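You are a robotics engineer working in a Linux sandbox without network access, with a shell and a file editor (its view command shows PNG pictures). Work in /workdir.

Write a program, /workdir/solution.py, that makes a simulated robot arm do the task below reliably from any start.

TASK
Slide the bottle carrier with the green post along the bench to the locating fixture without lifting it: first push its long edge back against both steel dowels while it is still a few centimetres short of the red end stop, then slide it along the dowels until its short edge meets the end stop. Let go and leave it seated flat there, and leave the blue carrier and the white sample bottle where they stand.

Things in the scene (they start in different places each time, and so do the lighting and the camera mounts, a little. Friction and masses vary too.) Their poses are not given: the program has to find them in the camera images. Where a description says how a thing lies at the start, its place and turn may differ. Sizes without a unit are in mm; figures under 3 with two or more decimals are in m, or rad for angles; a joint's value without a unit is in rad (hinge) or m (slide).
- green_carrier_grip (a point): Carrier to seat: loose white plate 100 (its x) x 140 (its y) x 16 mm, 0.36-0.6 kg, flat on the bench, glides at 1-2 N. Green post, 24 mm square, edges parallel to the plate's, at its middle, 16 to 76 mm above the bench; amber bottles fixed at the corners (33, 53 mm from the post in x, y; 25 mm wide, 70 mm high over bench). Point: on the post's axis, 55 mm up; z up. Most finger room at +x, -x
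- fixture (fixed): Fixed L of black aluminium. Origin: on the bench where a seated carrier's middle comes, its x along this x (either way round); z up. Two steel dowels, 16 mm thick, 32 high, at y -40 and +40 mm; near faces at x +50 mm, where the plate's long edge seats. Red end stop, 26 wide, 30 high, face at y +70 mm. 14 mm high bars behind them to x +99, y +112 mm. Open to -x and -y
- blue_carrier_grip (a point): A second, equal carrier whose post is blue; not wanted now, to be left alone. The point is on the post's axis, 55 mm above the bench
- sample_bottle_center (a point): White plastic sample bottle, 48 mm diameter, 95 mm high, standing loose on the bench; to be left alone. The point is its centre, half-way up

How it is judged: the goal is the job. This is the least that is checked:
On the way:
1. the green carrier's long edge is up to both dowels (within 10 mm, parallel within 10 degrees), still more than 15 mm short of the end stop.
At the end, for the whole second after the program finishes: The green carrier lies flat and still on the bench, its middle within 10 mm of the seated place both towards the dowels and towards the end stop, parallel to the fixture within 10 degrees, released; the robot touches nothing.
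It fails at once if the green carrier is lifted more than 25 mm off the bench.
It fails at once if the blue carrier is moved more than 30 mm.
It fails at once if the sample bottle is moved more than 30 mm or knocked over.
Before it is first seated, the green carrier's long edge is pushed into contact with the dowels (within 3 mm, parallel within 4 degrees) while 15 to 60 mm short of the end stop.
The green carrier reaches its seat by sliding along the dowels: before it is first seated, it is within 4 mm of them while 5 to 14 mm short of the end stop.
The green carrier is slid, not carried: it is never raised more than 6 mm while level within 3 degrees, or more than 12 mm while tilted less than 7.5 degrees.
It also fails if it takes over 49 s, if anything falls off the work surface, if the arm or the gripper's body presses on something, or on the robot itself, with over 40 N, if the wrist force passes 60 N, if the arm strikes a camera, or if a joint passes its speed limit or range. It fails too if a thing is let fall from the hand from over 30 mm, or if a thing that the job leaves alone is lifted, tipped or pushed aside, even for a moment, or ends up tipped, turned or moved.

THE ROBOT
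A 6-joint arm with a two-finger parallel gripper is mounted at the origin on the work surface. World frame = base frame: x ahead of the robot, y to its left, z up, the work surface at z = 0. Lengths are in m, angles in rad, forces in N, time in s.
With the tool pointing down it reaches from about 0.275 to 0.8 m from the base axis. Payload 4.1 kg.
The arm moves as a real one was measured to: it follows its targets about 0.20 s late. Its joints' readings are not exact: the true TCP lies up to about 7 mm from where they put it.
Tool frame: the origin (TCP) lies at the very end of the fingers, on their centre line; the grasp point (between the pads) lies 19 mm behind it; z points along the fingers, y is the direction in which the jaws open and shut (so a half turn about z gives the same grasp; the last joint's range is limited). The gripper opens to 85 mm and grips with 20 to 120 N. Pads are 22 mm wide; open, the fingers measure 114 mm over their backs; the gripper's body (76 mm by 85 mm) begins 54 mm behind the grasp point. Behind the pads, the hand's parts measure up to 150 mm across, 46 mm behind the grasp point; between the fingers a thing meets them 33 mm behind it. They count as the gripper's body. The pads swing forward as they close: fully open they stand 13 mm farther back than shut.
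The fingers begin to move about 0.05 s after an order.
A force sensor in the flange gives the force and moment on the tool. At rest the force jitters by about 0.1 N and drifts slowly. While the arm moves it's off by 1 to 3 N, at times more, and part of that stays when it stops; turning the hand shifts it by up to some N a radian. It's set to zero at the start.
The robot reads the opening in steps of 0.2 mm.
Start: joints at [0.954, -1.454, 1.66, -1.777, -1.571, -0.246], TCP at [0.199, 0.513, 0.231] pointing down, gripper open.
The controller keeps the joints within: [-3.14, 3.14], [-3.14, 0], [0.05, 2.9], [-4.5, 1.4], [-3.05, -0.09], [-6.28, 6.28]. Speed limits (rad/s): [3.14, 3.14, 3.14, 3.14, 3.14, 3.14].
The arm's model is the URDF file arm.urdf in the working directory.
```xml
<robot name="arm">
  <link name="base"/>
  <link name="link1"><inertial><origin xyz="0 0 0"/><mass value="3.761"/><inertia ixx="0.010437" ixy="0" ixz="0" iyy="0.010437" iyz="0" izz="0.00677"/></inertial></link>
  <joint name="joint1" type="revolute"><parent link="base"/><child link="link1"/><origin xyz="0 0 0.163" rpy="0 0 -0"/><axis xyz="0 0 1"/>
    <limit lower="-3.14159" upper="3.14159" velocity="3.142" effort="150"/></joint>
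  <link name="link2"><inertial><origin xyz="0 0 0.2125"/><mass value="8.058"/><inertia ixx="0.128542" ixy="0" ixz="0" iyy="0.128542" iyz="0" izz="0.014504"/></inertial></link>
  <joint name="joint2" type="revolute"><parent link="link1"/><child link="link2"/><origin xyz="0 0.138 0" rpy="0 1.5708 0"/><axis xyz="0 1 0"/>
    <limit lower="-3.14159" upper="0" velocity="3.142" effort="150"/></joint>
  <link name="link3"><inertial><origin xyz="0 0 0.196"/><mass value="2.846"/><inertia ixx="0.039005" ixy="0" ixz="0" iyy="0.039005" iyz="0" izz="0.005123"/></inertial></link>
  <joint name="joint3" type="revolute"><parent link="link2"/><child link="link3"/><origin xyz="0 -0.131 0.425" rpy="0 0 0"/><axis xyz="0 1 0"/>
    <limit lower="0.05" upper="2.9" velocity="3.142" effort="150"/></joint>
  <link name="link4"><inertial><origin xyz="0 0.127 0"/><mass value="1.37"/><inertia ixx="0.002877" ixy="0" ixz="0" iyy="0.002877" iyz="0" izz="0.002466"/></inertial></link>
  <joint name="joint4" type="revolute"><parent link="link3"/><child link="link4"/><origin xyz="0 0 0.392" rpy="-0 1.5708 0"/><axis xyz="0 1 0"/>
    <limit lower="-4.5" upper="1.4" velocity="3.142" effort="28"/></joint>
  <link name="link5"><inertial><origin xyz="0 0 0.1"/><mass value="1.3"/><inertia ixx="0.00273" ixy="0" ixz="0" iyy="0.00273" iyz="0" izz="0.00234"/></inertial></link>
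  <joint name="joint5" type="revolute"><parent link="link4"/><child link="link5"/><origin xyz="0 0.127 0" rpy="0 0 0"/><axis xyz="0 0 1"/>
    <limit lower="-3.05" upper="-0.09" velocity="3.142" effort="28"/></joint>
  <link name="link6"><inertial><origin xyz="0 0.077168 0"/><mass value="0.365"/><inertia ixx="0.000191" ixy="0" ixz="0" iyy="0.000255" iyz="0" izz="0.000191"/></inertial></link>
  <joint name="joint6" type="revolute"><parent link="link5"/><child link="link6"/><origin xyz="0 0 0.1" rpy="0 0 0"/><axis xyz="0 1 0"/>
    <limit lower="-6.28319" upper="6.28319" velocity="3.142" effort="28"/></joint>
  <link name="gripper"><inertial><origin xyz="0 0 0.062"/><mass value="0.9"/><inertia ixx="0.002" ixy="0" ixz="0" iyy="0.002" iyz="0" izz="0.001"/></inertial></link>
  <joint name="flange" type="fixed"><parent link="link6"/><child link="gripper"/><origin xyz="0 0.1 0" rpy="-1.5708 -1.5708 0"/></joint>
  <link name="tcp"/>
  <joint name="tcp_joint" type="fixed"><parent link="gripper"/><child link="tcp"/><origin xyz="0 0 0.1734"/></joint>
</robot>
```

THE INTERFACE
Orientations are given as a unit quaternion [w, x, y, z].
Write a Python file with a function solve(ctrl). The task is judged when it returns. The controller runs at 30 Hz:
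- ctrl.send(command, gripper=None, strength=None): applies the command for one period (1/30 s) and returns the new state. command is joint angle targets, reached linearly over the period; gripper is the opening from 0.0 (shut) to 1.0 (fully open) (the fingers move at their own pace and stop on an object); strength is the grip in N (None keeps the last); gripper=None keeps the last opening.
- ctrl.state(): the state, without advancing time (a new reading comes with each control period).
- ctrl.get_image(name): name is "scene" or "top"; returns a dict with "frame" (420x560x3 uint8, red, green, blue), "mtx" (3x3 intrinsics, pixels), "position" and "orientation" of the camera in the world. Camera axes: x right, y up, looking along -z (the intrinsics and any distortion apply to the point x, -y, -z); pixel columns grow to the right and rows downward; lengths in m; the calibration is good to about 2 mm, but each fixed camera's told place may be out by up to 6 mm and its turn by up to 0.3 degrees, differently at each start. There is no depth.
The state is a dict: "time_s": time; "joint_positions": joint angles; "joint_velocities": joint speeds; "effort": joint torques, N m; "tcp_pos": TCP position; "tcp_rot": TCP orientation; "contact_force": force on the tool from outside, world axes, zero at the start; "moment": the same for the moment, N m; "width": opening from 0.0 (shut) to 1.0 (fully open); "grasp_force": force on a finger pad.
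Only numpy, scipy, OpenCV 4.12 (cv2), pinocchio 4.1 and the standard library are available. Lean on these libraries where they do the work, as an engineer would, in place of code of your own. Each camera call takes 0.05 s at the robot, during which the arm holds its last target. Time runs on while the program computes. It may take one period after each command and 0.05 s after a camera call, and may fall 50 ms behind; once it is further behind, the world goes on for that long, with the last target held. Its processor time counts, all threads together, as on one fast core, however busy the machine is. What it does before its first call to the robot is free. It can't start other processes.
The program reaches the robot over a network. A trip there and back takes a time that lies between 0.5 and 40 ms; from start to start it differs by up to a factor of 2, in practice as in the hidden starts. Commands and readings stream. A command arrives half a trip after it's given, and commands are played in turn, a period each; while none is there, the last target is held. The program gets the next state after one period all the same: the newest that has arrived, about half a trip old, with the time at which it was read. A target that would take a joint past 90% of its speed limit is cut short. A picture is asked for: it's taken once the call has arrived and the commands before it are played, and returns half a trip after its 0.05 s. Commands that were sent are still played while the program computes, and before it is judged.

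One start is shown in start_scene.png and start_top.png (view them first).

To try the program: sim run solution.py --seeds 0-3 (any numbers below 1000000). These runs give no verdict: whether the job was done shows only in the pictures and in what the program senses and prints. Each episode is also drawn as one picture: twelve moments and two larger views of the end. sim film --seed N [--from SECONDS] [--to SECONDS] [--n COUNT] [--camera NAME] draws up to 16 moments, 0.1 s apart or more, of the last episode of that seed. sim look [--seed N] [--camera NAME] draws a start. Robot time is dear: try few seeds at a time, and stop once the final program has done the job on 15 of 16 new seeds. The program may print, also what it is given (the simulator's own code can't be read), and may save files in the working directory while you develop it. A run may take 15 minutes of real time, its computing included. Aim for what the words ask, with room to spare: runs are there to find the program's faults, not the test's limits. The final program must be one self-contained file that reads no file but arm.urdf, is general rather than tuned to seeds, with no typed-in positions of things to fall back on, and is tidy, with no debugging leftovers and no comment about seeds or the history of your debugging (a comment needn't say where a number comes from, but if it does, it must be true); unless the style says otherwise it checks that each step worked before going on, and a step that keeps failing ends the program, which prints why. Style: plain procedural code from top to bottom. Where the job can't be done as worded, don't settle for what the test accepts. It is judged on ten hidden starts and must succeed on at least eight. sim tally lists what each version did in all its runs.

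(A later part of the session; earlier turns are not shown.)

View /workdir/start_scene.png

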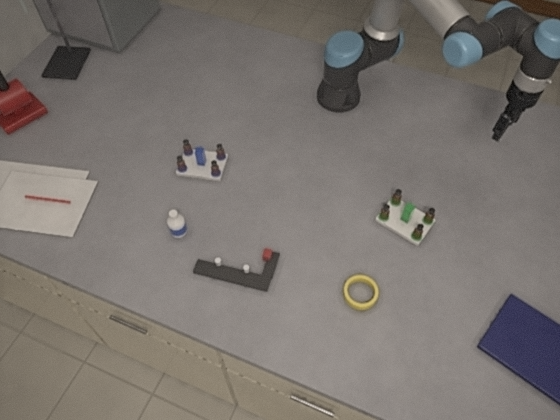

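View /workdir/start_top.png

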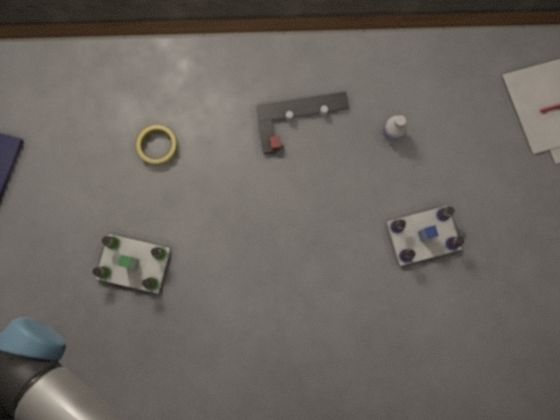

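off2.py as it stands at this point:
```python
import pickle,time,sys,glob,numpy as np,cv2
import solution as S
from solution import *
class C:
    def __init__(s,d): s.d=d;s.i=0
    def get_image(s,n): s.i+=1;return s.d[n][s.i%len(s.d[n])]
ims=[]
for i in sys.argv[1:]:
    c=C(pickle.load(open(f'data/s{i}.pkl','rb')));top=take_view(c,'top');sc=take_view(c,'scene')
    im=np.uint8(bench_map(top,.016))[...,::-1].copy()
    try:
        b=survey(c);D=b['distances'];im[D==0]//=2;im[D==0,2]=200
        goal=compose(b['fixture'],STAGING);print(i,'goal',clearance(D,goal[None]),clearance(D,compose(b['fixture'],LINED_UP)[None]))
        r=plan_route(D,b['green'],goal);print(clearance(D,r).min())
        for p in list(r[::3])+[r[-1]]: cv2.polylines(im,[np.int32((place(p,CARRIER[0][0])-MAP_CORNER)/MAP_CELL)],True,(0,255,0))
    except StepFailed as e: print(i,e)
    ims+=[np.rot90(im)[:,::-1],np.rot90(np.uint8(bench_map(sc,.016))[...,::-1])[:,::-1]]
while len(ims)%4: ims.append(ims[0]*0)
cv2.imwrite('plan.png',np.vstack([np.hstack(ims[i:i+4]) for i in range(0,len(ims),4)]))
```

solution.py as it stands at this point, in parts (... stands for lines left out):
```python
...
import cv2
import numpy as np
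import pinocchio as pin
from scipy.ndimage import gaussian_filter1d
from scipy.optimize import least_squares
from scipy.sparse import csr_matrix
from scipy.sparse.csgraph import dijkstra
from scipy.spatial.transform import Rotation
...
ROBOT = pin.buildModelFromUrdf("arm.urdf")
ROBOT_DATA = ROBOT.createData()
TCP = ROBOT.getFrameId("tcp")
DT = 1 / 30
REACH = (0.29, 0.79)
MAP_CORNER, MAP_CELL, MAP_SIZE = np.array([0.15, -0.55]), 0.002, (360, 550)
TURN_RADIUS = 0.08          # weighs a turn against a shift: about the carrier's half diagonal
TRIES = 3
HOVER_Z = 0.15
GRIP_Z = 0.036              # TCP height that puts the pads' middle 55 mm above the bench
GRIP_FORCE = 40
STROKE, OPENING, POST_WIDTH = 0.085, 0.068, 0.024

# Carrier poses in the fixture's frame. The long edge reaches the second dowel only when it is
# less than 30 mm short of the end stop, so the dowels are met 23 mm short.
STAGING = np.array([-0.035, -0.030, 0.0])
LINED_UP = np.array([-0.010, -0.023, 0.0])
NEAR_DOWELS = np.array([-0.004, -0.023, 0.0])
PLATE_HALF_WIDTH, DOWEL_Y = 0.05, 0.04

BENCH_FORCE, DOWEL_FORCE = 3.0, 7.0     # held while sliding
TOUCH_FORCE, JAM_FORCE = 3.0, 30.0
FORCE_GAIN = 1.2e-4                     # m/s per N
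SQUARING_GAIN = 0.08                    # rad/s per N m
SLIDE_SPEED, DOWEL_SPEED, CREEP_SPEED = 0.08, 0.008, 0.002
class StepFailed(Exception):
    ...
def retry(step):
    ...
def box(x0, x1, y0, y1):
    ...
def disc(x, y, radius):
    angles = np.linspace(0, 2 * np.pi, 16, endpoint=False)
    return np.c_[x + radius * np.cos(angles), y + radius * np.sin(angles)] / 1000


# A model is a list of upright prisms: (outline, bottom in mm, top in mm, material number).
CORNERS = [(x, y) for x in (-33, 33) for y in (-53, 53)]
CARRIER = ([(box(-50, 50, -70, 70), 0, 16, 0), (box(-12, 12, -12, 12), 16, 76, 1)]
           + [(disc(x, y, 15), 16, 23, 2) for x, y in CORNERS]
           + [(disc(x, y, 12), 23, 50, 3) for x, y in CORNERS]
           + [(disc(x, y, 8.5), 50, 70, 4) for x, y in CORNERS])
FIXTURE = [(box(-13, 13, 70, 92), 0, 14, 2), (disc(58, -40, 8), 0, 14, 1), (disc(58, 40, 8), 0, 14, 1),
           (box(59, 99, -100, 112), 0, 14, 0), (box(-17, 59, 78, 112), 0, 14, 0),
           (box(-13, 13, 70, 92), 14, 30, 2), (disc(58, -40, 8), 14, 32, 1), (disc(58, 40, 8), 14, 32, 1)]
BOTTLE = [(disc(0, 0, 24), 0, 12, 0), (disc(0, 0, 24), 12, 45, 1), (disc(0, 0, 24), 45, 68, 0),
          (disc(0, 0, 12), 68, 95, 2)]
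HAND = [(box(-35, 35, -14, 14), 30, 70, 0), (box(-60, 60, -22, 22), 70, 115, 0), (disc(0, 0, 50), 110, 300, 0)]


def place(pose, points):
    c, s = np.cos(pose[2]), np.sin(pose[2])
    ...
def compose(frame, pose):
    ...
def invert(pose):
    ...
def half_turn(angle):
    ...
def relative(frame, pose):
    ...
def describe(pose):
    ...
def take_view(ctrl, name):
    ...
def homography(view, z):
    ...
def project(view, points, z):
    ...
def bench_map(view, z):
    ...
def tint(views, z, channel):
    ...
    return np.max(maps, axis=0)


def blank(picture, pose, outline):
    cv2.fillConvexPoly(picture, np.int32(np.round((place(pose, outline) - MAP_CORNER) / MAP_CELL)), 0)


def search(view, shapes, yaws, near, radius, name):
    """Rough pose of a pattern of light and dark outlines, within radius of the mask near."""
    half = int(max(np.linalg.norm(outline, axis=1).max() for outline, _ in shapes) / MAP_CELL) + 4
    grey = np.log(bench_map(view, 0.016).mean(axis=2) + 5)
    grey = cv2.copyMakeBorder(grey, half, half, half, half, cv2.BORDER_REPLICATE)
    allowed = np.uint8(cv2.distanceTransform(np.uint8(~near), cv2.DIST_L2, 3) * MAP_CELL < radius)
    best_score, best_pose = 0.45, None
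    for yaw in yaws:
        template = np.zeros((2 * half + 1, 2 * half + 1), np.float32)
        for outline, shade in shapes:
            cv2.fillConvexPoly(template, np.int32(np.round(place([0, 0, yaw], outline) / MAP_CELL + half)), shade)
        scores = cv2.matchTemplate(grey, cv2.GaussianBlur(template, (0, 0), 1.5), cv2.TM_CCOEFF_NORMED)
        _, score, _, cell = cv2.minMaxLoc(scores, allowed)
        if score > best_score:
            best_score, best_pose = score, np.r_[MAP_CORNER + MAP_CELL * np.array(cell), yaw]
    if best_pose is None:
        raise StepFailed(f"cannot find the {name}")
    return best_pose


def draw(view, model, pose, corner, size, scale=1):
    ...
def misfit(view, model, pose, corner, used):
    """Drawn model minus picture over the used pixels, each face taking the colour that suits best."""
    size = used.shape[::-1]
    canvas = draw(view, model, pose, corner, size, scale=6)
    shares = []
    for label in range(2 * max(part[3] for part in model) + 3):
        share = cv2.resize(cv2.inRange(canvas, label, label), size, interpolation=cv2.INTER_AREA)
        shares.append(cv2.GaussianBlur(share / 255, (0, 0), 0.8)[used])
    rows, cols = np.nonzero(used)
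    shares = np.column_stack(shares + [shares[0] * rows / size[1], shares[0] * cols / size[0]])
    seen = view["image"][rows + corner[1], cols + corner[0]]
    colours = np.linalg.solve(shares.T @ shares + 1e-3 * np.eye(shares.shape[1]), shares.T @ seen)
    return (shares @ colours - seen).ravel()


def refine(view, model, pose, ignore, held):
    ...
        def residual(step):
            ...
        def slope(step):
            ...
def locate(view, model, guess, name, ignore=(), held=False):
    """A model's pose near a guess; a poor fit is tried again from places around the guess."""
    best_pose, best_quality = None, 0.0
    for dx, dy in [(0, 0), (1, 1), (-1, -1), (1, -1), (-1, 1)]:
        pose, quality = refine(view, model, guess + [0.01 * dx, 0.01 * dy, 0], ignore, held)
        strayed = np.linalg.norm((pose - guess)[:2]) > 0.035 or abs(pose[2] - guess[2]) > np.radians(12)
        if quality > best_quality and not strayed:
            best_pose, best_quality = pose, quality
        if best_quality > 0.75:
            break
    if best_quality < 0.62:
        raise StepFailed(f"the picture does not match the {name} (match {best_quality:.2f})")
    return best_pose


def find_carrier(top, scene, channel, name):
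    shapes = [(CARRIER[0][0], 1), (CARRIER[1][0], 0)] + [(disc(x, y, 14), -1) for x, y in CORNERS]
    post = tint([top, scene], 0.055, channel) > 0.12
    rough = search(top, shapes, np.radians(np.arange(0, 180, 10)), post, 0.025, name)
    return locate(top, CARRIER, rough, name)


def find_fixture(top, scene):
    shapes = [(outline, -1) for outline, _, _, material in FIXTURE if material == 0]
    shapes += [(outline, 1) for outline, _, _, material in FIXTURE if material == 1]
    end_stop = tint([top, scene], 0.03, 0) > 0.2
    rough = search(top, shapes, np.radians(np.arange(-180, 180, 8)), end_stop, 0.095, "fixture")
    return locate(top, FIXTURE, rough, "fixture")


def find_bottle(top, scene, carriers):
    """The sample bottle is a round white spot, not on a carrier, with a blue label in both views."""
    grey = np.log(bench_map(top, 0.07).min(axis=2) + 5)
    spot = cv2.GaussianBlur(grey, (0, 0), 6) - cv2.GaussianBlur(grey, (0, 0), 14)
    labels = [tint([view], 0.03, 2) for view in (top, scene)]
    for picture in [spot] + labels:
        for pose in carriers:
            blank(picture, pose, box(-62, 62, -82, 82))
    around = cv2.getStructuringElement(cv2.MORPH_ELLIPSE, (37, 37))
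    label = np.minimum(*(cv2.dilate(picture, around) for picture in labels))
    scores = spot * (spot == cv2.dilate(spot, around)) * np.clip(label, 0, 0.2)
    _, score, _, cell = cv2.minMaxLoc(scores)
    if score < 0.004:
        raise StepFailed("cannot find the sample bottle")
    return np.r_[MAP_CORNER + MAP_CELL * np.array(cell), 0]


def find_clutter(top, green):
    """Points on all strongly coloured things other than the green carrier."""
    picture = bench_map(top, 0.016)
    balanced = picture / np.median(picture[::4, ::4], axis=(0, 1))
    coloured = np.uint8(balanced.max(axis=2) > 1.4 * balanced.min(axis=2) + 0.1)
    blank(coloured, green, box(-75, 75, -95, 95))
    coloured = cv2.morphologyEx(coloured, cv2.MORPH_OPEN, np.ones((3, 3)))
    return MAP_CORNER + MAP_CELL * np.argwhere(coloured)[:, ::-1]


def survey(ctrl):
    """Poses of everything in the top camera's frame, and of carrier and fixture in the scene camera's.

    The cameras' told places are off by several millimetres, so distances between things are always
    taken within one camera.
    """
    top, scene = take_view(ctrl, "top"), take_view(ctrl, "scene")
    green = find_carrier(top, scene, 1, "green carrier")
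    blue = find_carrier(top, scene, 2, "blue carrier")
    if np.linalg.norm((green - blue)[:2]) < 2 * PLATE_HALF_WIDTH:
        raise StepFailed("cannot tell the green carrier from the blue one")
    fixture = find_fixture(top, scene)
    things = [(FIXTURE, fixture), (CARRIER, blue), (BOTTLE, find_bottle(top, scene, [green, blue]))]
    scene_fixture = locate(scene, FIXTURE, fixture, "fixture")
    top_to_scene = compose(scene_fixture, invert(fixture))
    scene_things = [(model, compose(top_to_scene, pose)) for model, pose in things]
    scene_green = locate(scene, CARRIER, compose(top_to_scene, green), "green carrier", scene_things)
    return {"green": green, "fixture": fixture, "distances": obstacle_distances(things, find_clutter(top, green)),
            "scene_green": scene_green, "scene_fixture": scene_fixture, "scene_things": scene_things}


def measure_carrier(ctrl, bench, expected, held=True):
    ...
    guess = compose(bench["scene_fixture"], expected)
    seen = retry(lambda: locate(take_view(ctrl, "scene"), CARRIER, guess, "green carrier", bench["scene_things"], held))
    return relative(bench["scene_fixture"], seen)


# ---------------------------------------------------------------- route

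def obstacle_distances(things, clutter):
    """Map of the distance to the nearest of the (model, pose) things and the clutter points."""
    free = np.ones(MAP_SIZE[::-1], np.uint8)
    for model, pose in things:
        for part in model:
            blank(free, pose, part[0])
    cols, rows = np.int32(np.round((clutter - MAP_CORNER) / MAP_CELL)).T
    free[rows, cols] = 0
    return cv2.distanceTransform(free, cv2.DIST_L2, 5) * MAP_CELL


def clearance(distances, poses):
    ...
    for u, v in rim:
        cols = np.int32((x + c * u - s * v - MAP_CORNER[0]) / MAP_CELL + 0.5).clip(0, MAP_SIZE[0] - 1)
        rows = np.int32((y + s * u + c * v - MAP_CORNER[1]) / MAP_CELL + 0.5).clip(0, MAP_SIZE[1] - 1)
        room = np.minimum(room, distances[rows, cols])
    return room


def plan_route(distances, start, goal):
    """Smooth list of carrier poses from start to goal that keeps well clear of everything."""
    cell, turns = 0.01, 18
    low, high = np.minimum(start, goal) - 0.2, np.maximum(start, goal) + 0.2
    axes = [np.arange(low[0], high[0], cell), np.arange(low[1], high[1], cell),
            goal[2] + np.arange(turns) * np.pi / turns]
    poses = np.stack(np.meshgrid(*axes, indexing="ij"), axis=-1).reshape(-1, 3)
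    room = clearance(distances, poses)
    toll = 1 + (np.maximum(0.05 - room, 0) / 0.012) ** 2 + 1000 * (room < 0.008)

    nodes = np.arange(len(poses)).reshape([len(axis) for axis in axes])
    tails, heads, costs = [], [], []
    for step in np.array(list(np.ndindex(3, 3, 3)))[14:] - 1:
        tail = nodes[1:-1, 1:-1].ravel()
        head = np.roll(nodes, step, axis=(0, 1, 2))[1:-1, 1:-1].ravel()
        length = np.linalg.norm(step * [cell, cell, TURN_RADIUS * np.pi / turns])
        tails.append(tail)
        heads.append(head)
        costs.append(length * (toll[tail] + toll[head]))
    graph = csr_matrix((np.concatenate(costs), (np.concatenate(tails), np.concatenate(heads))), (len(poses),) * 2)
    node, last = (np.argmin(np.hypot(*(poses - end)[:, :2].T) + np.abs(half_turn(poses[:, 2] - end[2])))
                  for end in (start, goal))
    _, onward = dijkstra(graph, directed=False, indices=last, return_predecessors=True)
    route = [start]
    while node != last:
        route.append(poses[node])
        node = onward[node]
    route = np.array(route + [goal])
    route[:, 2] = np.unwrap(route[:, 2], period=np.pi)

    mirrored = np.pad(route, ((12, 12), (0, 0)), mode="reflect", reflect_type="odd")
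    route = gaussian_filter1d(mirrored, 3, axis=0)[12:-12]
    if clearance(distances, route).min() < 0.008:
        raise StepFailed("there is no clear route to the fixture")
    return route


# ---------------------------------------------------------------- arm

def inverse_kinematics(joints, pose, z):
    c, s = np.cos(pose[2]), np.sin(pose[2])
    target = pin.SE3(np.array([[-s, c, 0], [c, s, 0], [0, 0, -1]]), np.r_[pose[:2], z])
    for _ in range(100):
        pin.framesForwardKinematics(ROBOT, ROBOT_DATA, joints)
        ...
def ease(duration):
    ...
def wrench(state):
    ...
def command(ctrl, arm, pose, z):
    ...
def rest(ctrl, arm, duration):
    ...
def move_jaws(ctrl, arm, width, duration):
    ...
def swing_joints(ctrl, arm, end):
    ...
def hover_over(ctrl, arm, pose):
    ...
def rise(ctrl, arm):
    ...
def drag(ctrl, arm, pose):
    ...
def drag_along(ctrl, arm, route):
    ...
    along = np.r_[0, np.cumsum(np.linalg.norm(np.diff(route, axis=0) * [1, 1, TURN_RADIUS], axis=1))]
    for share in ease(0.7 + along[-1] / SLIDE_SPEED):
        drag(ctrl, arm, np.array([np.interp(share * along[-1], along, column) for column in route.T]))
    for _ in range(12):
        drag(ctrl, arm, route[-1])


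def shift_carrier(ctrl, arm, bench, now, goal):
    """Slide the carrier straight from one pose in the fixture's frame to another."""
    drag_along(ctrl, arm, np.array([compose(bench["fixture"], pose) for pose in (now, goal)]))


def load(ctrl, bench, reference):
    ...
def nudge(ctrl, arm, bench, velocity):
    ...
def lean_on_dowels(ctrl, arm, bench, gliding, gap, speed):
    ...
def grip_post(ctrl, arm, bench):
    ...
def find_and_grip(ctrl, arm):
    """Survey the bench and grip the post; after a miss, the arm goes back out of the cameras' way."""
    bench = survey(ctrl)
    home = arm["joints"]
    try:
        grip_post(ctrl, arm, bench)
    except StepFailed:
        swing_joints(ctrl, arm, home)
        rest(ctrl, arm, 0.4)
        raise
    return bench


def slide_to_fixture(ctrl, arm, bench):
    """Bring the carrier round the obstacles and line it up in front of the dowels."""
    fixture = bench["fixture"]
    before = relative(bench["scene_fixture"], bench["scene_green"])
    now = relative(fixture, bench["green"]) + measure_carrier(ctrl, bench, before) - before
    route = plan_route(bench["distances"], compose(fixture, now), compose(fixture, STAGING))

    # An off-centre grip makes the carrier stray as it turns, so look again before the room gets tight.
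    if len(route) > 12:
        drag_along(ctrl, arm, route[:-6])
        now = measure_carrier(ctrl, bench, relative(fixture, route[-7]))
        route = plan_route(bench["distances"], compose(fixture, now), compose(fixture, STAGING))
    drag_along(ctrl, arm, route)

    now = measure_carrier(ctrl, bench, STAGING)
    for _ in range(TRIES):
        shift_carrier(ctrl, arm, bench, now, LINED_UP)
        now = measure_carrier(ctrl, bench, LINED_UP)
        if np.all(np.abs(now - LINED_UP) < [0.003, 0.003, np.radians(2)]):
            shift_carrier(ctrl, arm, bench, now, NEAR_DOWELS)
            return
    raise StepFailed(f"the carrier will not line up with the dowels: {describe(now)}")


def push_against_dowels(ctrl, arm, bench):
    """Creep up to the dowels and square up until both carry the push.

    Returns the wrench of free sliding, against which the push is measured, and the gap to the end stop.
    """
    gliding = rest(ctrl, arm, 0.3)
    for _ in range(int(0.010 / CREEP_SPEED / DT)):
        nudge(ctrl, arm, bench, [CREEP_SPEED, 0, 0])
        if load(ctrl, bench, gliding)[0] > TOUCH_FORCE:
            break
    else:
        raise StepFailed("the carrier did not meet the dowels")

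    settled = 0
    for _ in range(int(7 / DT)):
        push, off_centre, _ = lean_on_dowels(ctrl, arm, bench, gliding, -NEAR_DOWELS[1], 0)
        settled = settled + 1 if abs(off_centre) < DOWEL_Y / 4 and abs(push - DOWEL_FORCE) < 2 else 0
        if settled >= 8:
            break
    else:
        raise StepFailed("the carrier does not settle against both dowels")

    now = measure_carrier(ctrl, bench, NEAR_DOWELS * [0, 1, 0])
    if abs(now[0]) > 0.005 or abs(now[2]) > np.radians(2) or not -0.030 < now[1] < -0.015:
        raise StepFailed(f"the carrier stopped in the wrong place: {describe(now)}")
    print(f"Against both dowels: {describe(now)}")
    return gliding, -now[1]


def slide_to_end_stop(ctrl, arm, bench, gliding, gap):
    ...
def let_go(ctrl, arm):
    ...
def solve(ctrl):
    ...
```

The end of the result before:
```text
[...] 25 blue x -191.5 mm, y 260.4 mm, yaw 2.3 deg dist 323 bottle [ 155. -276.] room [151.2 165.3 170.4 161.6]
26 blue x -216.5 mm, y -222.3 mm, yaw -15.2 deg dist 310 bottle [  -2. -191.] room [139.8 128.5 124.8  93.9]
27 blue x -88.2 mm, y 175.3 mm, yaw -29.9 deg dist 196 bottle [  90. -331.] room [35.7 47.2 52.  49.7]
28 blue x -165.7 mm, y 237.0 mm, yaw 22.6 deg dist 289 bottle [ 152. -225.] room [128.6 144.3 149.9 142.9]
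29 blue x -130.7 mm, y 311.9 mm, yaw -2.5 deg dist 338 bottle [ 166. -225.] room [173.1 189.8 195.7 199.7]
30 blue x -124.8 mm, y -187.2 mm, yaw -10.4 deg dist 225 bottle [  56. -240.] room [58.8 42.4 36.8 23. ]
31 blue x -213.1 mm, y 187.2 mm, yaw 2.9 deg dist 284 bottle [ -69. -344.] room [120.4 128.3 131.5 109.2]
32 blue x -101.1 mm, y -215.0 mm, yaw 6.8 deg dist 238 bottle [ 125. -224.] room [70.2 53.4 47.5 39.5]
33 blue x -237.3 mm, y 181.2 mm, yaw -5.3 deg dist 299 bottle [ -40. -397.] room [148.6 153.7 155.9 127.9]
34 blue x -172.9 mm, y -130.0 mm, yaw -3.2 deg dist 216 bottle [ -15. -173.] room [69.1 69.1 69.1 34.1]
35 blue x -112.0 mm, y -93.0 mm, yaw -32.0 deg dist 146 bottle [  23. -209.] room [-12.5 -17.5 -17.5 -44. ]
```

```bash
cd /workdir; python - <<'E'
s=open('solution.py').read()
def rep(a,b):
    global s
    assert a in s,a
    s=s.replace(a,b)
def between(a,b,new):
    global s
    i=s.index(a);j=s.index(b,i);s=s[:i]+new+s[j:]
rep("STAGING = np.array([-0.035, -0.030, 0.0])\n","")
rep("TRIES = 3\n","LEAST_ROOM = 0.005\nTRIES, MOST_LEGS = 3, 12\n")
between("BOTTLE = [","HAND = [","BOTTLE = [(disc(0, 0, 29), 0, 70, 0), (disc(0, 0, 18), 70, 95, 0)]      # oversize: it is only roughly placed\n")
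between("def search(","def draw(",'''def search(views, shapes, yaws, marker, coloured, name):
    """Rough pose of a pattern of light and dark outlines whose point marker lies near the map coloured.

    A further view is searched only while the match is poor, as it is under glare.
    """
    half = int(max(np.linalg.norm(outline, axis=1).max() for outline, _ in shapes) / MAP_CELL) + 4
    near = np.uint8(cv2.distanceTransform(np.uint8(~coloured), cv2.DIST_L2, 3) * MAP_CELL < 0.025)
    best_score, best_pose = 0.4, None
    for view in views:
        grey = np.log(bench_map(view, 0.016).mean(axis=2) + 5)
        grey = cv2.copyMakeBorder(grey, half, half, half, half, cv2.BORDER_REPLICATE)
        for yaw in yaws:
            template = np.zeros((2 * half + 1, 2 * half + 1), np.float32)
            for outline, shade in shapes:
                cv2.fillConvexPoly(template, np.int32(np.round(place([0, 0, yaw], outline) / MAP_CELL + half)), shade)
            scores = cv2.matchTemplate(grey, cv2.GaussianBlur(template, (0, 0), 1.5), cv2.TM_CCOEFF_NORMED)
            allowed = cv2.warpAffine(near, np.c_[np.eye(2), -place([0, 0, yaw], marker) / MAP_CELL], MAP_SIZE)
            _, score, _, cell = cv2.minMaxLoc(scores, allowed)
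            if score > best_score:
                best_score, best_pose = score, np.r_[MAP_CORNER + MAP_CELL * np.array(cell), yaw]
        if best_score > 0.55:
            break
    if best_pose is None:
        raise StepFailed(f"cannot find the {name}")
    return best_pose


''')
rep("search(top, shapes, np.radians(np.arange(0, 180, 10)), post, 0.025, name)","search([top, scene], shapes, np.radians(np.arange(0, 180, 10)), (0, 0), post, name)")
rep('tint([top, scene], 0.03, 0) > 0.2','tint([top, scene], 0.025, 0) > 0.15')
rep('search(top, shapes, np.radians(np.arange(-180, 180, 8)), end_stop, 0.095, "fixture")','search([top, scene], shapes, np.radians(np.arange(-180, 180, 8)), (0, 0.081), end_stop, "fixture")')
rep("    shares = np.column_stack(shares + [shares[0] * rows / size[1], shares[0] * cols / size[0]])",
"    shading = [shares[label] * ramp for label in (0, 2) for ramp in (rows / size[1], cols / size[0])]\n    shares = np.column_stack(shares + shading)")
rep("best_quality > 0.75","best_quality > 0.77")
rep("best_quality < 0.62","best_quality < 0.55")
rep("1.4 * balanced.min(axis=2) + 0.1","1.25 * balanced.min(axis=2) + 0.08")
rep('''    return {"green": green, "fixture": fixture, "distances": obstacle_distances(things, find_clutter(top, green)),
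''','''    return {"green": green, "fixture": fixture, "loose": things[1:], "clutter": find_clutter(top, green),
''')
rep("def obstacle_distances(things, clutter):","def obstacle_distances(things, clutter=np.empty((0, 2))):")
between("def plan_route(","# ---------------------------------------------------------------- arm",'''def map_routes(bench):
    """The best next step towards the fixture from every carrier pose on a grid, preferring ample room."""
    fixture, start = bench["fixture"], bench["green"]
    loose = obstacle_distances(bench["loose"], bench["clutter"])
    docking = np.array([compose(fixture, pose) for pose in (LINED_UP, LINED_UP * [0, 1, 0], np.zeros(3))])
    if clearance(loose, docking).min() < LEAST_ROOM / 2:
        raise StepFailed("the place in the fixture is out of reach, or a thing to be left alone stands in it")
    distances = np.minimum(loose, obstacle_distances([(FIXTURE, fixture)]) + 0.002)

    cell, turns, border = 0.008, 24, 0.17
    goal = docking[0]
    axes = [goal[i] + cell * np.arange((min(0, start[i] - goal[i]) - border) // cell,
                                       (max(0, start[i] - goal[i]) + border) // cell) for i in (0, 1)]
    axes.append(goal[2] + np.arange(turns) * np.pi / turns)
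    poses = np.stack(np.meshgrid(*axes, indexing="ij"), axis=-1).reshape(-1, 3)
    toll = 1 + (0.045 / (clearance(distances, poses) + 0.001)) ** 4

    nodes = np.arange(len(poses)).reshape([len(axis) for axis in axes])
    steps = np.array(list(np.ndindex(3, 3, 3)))[14:] - 1
    lengths = np.linalg.norm(steps * [cell, cell, TURN_RADIUS * np.pi / turns], axis=1)
    heads = np.array([np.roll(nodes, step, axis=(0, 1, 2))[1:-1, 1:-1].ravel() for step in steps])
    tails = np.broadcast_to(nodes[1:-1, 1:-1].ravel(), heads.shape)
    costs = lengths[:, None] * (toll[tails] + toll[heads])
    graph = csr_matrix((costs.ravel(), (tails.ravel(), heads.ravel())), (len(poses), len(poses)))
    _, onward = dijkstra(graph, directed=False, indices=nearest_node(poses, goal), return_predecessors=True)
    return {"poses": poses, "onward": onward, "distances": distances, "goal": goal}


def nearest_node(poses, pose):
    return np.argmin(np.hypot(*(poses - pose)[:, :2].T) + TURN_RADIUS * np.abs(half_turn(poses[:, 2] - pose[2])))


def plan_route(routes, start):
    """Carrier poses from start to the front of the dowels, as smooth as room allows, and the room at each."""
    route = [start]
    node = routes["onward"][nearest_node(routes["poses"], start)]
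    while node >= 0 and routes["onward"][node] >= 0:
        route.append(routes["poses"][node])
        node = routes["onward"][node]
    route = np.array(route + [routes["goal"]])
    route[:, 2] = np.unwrap(route[:, 2], period=np.pi)
    mirrored = np.pad(route, ((12, 12), (0, 0)), mode="reflect", reflect_type="odd")
    wanted = np.minimum(clearance(routes["distances"], route) - 0.005, 0.03)
    for smoothing in (3, 2, 1):
        route = gaussian_filter1d(mirrored, smoothing, axis=0)[12:-12]
        room = clearance(routes["distances"], route)
        if np.all(room >= wanted):
            break
    if room[1:].min() < LEAST_ROOM:
        raise StepFailed("there is no clear route to the fixture")
    return route, room


def safe_leg(route, room):
    """As much of the route as can be followed without another look.

    The carrier strays a little with distance, and more as it turns if the grip is off centre.
    """
    moved = route - route[0]
    stray = 0.005 + 0.04 * np.linalg.norm(moved[:, :2], axis=1) + 0.018 * np.abs(moved[:, 2])
    too_tight = np.flatnonzero((stray > room) & (np.arange(len(route)) > 4))
    return route[:too_tight[0]] if len(too_tight) else route


''')
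between("def shift_carrier(","def load(","")
rep('''    bench = survey(ctrl)
    home''','''    bench = survey(ctrl)
    bench["routes"] = map_routes(bench)
    plan_route(bench["routes"], bench["green"])
    home''')
rep("Survey the bench and grip the post; after a miss, the arm goes back out of the cameras' way.","Survey the bench, make sure there is a route, and grip the post. After a miss the arm backs off.")
between("def slide_to_fixture(","def push_against_dowels",'''def slide_to_fixture(ctrl, arm, bench):
    """Bring the carrier round the obstacles, leg by leg, and line it up just in front of the dowels."""
    fixture = bench["fixture"]
    start = relative(bench["scene_fixture"], bench["scene_green"])
    # The obstacles were mapped from the top camera. The two cameras differ by this much about the
    # carrier at its start, and less the nearer it comes to the fixture.
    discord = (relative(fixture, bench["green"]) - start) * [1, 1, 0]
    expected = start
    for _ in range(MOST_LEGS):
        now = measure_carrier(ctrl, bench, expected)
        if np.all(np.abs(now - LINED_UP) < [0.004, 0.004, np.radians(2)]):
            drag_along(ctrl, arm, np.array([compose(fixture, now), compose(fixture, NEAR_DOWELS)]))
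            return
        remoteness = min(1, np.linalg.norm((now - LINED_UP)[:2]) / np.linalg.norm((start - LINED_UP)[:2]))
        leg = safe_leg(*plan_route(bench["routes"], compose(fixture, now + remoteness * discord)))
        drag_along(ctrl, arm, leg)
        expected = relative(fixture, leg[-1])
    raise StepFailed(f"the carrier will not line up with the dowels: {describe(now)}")


''')
rep("LINED_UP = np.array([-0.010,","LINED_UP = np.array([-0.012,")
open('solution.py','w').write(s)
E
cat > off2.py <<'E'
import pickle,time,sys,glob,numpy as np,cv2
import solution as S
from solution import *
np.set_printoptions(precision=2,suppress=True,linewidth=170)
class C:
    def __init__(s,d): s.d=d;s.i=0
    def get_image(s,n): s.i+=1;return s.d[n][s.i%len(s.d[n])]
Q=[];_r=S.refine
def r_(*a):
    r=_r(*a);Q.append(r[1]);return r
S.refine=r_
ims=[]
for i in sys.argv[2:]:
    c=C(pickle.load(open(f'data/s{i}.pkl','rb')));top=take_view(c,'top');Q.clear()
    im=np.uint8(bench_map(top,.016))[...,::-1].copy()
    try:
        t=time.process_time();b=survey(c);t1=time.process_time();R=map_routes(b);t2=time.process_time();D=R['distances'];im[D<.0021]//=2;im[D<.0021,2]=200
        r,room=plan_route(R,b['green']);p=b['green'];legs=[]
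        while True:
            r2,m2=plan_route(R,p);l=safe_leg(r2,m2);legs.append(len(l));p=l[-1]
            if len(l)==len(r2):break
        dis=relative(b['fixture'],b['green'])-relative(b['scene_fixture'],b['scene_green'])
        print(i,np.array([t1-t,t2-t1]),np.array(Q),'dis',dis*[1000,1000,57],'room %.0f'%(room[:-4].min()*1000),legs)
        for p in list(r[::3])+[r[-1]]: cv2.polylines(im,[np.int32((place(p,CARRIER[0][0])-MAP_CORNER)/MAP_CELL)],True,(0,255,0))
    except StepFailed as e: print(i,e)
    ims+=[np.rot90(im)[:,::-1]]
while len(ims)%3: ims.append(ims[0]*0)
cv2.imwrite(sys.argv[1],np.vstack([np.hstack(ims[i:i+3]) for i in range(0,len(ims),3)]))
E
export OMP_NUM_THREADS=1; python off2.py p0.png $(seq 0 11) >o0 & python off2.py p1.png $(seq 12 23) >o1 & python off2.py p2.png $(seq 24 35) > o2; wait; cat o0 o1 o2
```

View /workdir/p2.png

```text
0 the place in the fixture is out of reach, or a thing to be left alone stands in it
1 the place in the fixture is out of reach, or a thing to be left alone stands in it
2 the place in the fixture is out of reach, or a thing to be left alone stands in it
3 the place in the fixture is out of reach, or a thing to be left alone stands in it
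4 the place in the fixture is out of reach, or a thing to be left alone stands in it
5 the place in the fixture is out of reach, or a thing to be left alone stands in it
6 [2.91 0.25] [0.92 0.87 0.93 0.91 0.92] dis [-0.78  0.12 -0.69] room 42 [45, 4]
7 the place in the fixture is out of reach, or a thing to be left alone stands in it
8 the place in the fixture is out of reach, or a thing to be left alone stands in it
9 the place in the fixture is out of reach, or a thing to be left alone stands in it
10 the place in the fixture is out of reach, or a thing to be left alone stands in it
11 the place in the fixture is out of reach, or a thing to be left alone stands in it
12 the place in the fixture is out of reach, or a thing to be left alone stands in it
13 the place in the fixture is out of reach, or a thing to be left alone stands in it
14 the place in the fixture is out of reach, or a thing to be left alone stands in it
15 the place in the fixture is out of reach, or a thing to be left alone stands in it
16 the place in the fixture is out of reach, or a thing to be left alone stands in it
17 the place in the fixture is out of reach, or a thing to be left alone stands in it
18 the place in the fixture is out of reach, or a thing to be left alone stands in it
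19 the place in the fixture is out of reach, or a thing to be left alone stands in it
20 the place in the fixture is out of reach, or a thing to be left alone stands in it
21 the place in the fixture is out of reach, or a thing to be left alone stands in it
22 the place in the fixture is out of reach, or a thing to be left alone stands in it
23 the place in the fixture is out of reach, or a thing to be left alone stands in it
24 the place in the fixture is out of reach, or a thing to be left alone stands in it
25 the place in the fixture is out of reach, or a thing to be left alone stands in it
26 the place in the fixture is out of reach, or a thing to be left alone stands in it
27 the place in the fixture is out of reach, or a thing to be left alone stands in it
28 the place in the fixture is out of reach, or a thing to be left alone stands in it
29 the place in the fixture is out of reach, or a thing to be left alone stands in it
30 the place in the fixture is out of reach, or a thing to be left alone stands in it
31 the place in the fixture is out of reach, or a thing to be left alone stands in it
32 the place in the fixture is out of reach, or a thing to be left alone stands in it
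33 the place in the fixture is out of reach, or a thing to be left alone stands in it
34 the place in the fixture is out of reach, or a thing to be left alone stands in it
35 the place in the fixture is out of reach, or a thing to be left alone stands in it
```

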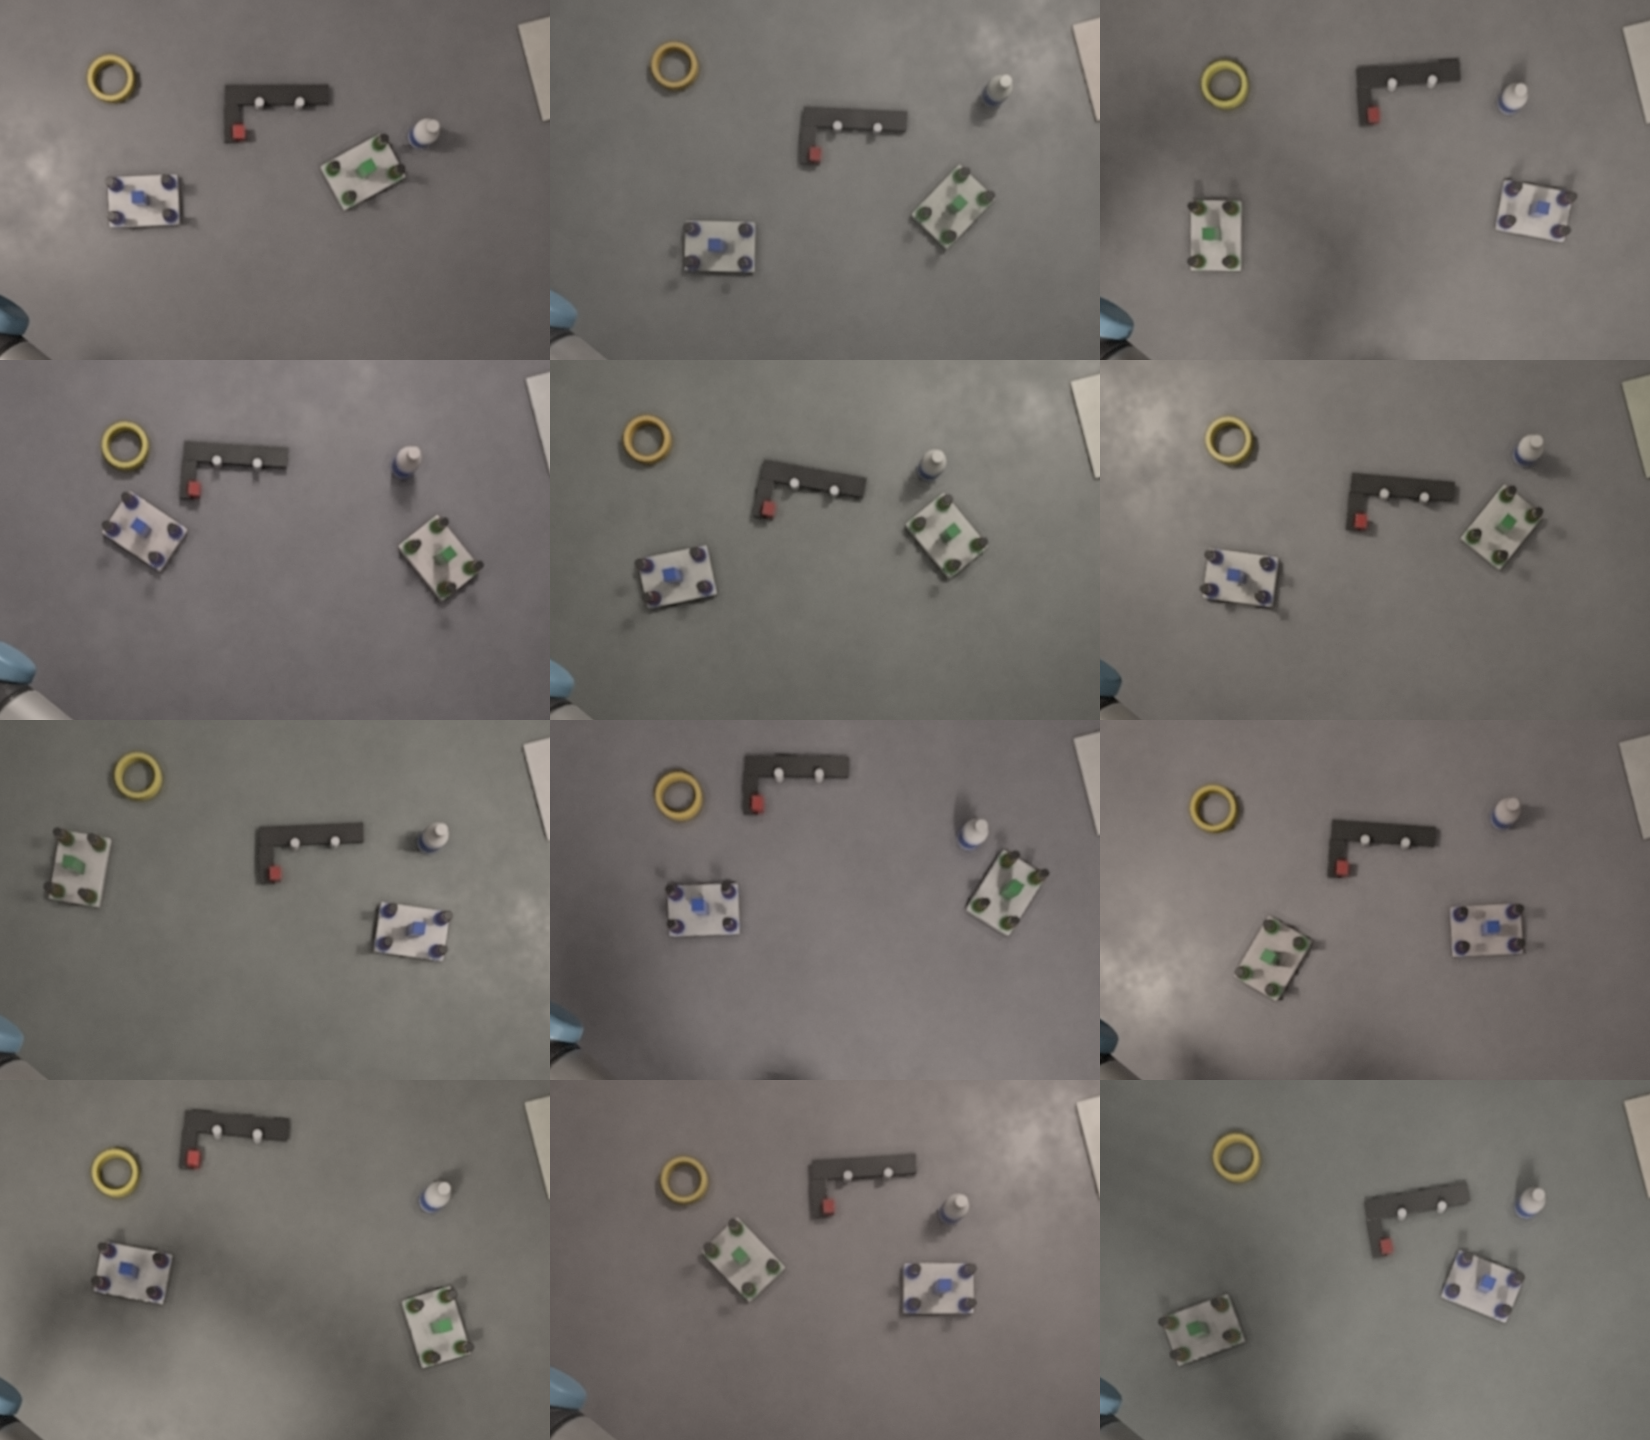

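```bash
cd /workdir; python - <<'E'
s=open('solution.py').read()
def rep(a,b):
    global s
    assert a in s,a
    s=s.replace(a,b)
rep('''def find_clutter(top, green):
    """Points on all strongly coloured things other than the green carrier."""''','''def find_clutter(top, carriers, fixture):
    """Points on all strongly coloured things other than the carriers and the end stop."""''')
rep("    blank(coloured, green, box(-75, 75, -95, 95))\n","    for pose in carriers:\n        blank(coloured, pose, box(-75, 75, -95, 95))\n    blank(coloured, fixture, box(-30, 30, 50, 112))\n")
rep('''    return {"green": green, "fixture": fixture, "loose": things[1:], "clutter": find_clutter(top, green),
''','''    return {"green": green, "fixture": fixture,
            "loose": things[1:], "clutter": find_clutter(top, [green, blue], fixture),
''')
open('solution.py','w').write(s)
E
export OMP_NUM_THREADS=1; python off2.py p0.png $(seq 0 11) >o0 & python off2.py p1.png $(seq 12 23) >o1 & python off2.py p2.png $(seq 24 35) > o2; wait; cat o0 o1 o2
```

View /workdir/p2.png

```text
0 [3.27 0.35] [0.92 0.85 0.92 0.87 0.92] dis [ 0.32 -1.05  0.07] room 43 [27, 3]
1 [3.01 0.47] [0.93 0.92 0.93 0.89 0.91] dis [-0.65 -1.83  0.26] room 25 [50, 6]
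2 [3.19 0.47] [0.92 0.83 0.88 0.91 0.9 ] dis [-3.71 -6.19  0.15] room 24 [33, 5]
3 [3.21 0.37] [0.9  0.84 0.86 0.93 0.91] dis [-0.54 -2.37  0.28] room 45 [36, 5]
4 [2.94 0.28] [0.88 0.93 0.92 0.88 0.9 ] dis [-1.28  1.91  0.11] room 44 [24, 3]
5 [3.12 0.29] [0.86 0.92 0.9  0.88 0.85] dis [-0.86 -2.17  0.04] room 41 [41, 4]
6 [3.16 0.25] [0.92 0.87 0.93 0.91 0.92] dis [-0.78  0.12 -0.69] room 42 [45, 4]
7 [3.16 0.39] [0.88 0.86 0.82 0.95 0.95] dis [-0.43 -2.2   0.18] room 44 [21, 5]
8 [2.91 0.53] [0.89 0.82 0.87 0.88 0.87] dis [-3.23  1.03 -0.1 ] room 40 [43, 3]
9 [2.91 0.45] [0.82 0.9  0.9  0.92 0.82] dis [-2.39 -0.59 -0.15] room 40 [60, 3]
10 [2.99 0.46] [0.94 0.91 0.93 0.89 0.92] dis [-0.49 -2.25  0.34] room 44 [35, 4]
11 [2.78 0.66] [0.9  0.86 0.89 0.87 0.88] dis [-0.57  0.43  0.15] room 38 [47, 7]
12 [3.04 0.27] [0.82 0.9  0.84 0.9  0.82] dis [-3.24 -0.28  0.54] room 41 [29, 4]
13 [3.09 0.49] [0.88 0.78 0.91 0.93 0.86] dis [-3.98 -2.94 -0.07] room 44 [20, 3]
14 [3.13 0.39] [0.87 0.88 0.85 0.91 0.9 ] dis [-2.71  0.42  0.26] room 39 [52, 7]
15 [3.66 0.62] [0.88 0.86 0.89 0.9  0.88] dis [-2.38  1.41  0.2 ] room 34 [46, 3]
16 [3.06 0.43] [0.83 0.9  0.88 0.9  0.89] dis [-3.2   0.25  0.1 ] room 45 [33, 3]
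17 [3.22 0.73] [0.83 0.9  0.93 0.87 0.83] dis [-2.35 -2.84 -0.1 ] room 34 [46, 5]
18 [2.86 0.48] [0.9  0.89 0.92 0.87 0.83] dis [-1.53 -0.83  0.04] room 39 [38, 4]
19 [3.15 0.61] [0.92 0.85 0.88 0.91 0.89] dis [-1.56 -1.02  0.25] room 40 [56, 3]
20 [3.07 0.5 ] [0.9  0.81 0.9  0.85 0.87] dis [-3.63  1.04  0.02] room 33 [50, 11]
21 [3.35 0.63] [0.83 0.85 0.87 0.96 0.96] dis [-3.39 -0.97  0.4 ] room 24 [53, 11]
22 [2.83 0.77] [0.85 0.91 0.86 0.95 0.92] dis [-4.69 -0.68  0.47] room 41 [63, 4]
23 [2.97 0.43] [0.85 0.89 0.85 0.9  0.85] dis [-2.17 -0.68 -0.29] room 35 [49, 5]
24 [3.1  0.27] [0.89 0.83 0.86 0.92 0.89] dis [-1.4  -0.39  0.23] room 30 [19, 3]
25 [3.   0.41] [0.83 0.83 0.83 0.9  0.85] dis [0.72 0.15 0.09] room 44 [22, 4]
26 [2.7  0.94] [0.88 0.9  0.94 0.86 0.84] dis [-1.2  -0.91  0.27] room 38 [56, 11]
27 [3.73 0.63] [0.87 0.91 0.8  0.89 0.84] dis [-2.45 -4.07 -0.26] room 45 [47, 4]
28 [2.81 0.24] [0.89 0.87 0.8  0.86 0.84] dis [-0.03 -1.21  0.39] room 35 [34, 3]
29 [3.26 0.23] [0.9  0.84 0.87 0.92 0.89] dis [-2.23  0.02 -0.16] room 42 [23, 4]
30 [3.  0.5] [0.91 0.85 0.85 0.91 0.89] dis [-1.34 -0.8  -0.02] room 30 [59, 15]
31 [3.24 0.61] [0.81 0.9  0.92 0.88 0.82] dis [-2.14  1.45 -0.35] room 35 [48, 5]
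32 [3.07 0.41] [0.78 0.87 0.91 0.9  0.83] dis [-2.59 -2.5  -0.11] room 31 [31, 9]
33 [2.94 0.85] [0.92 0.91 0.93 0.87 0.9 ] dis [-2.52 -2.22  0.05] room 44 [46, 6]
34 [3.   0.32] [0.89 0.85 0.84 0.87 0.87] dis [-2.35 -0.05  0.11] room 24 [25, 16, 2]
35 the place in the fixture is out of reach, or a thing to be left alone stands in it
```

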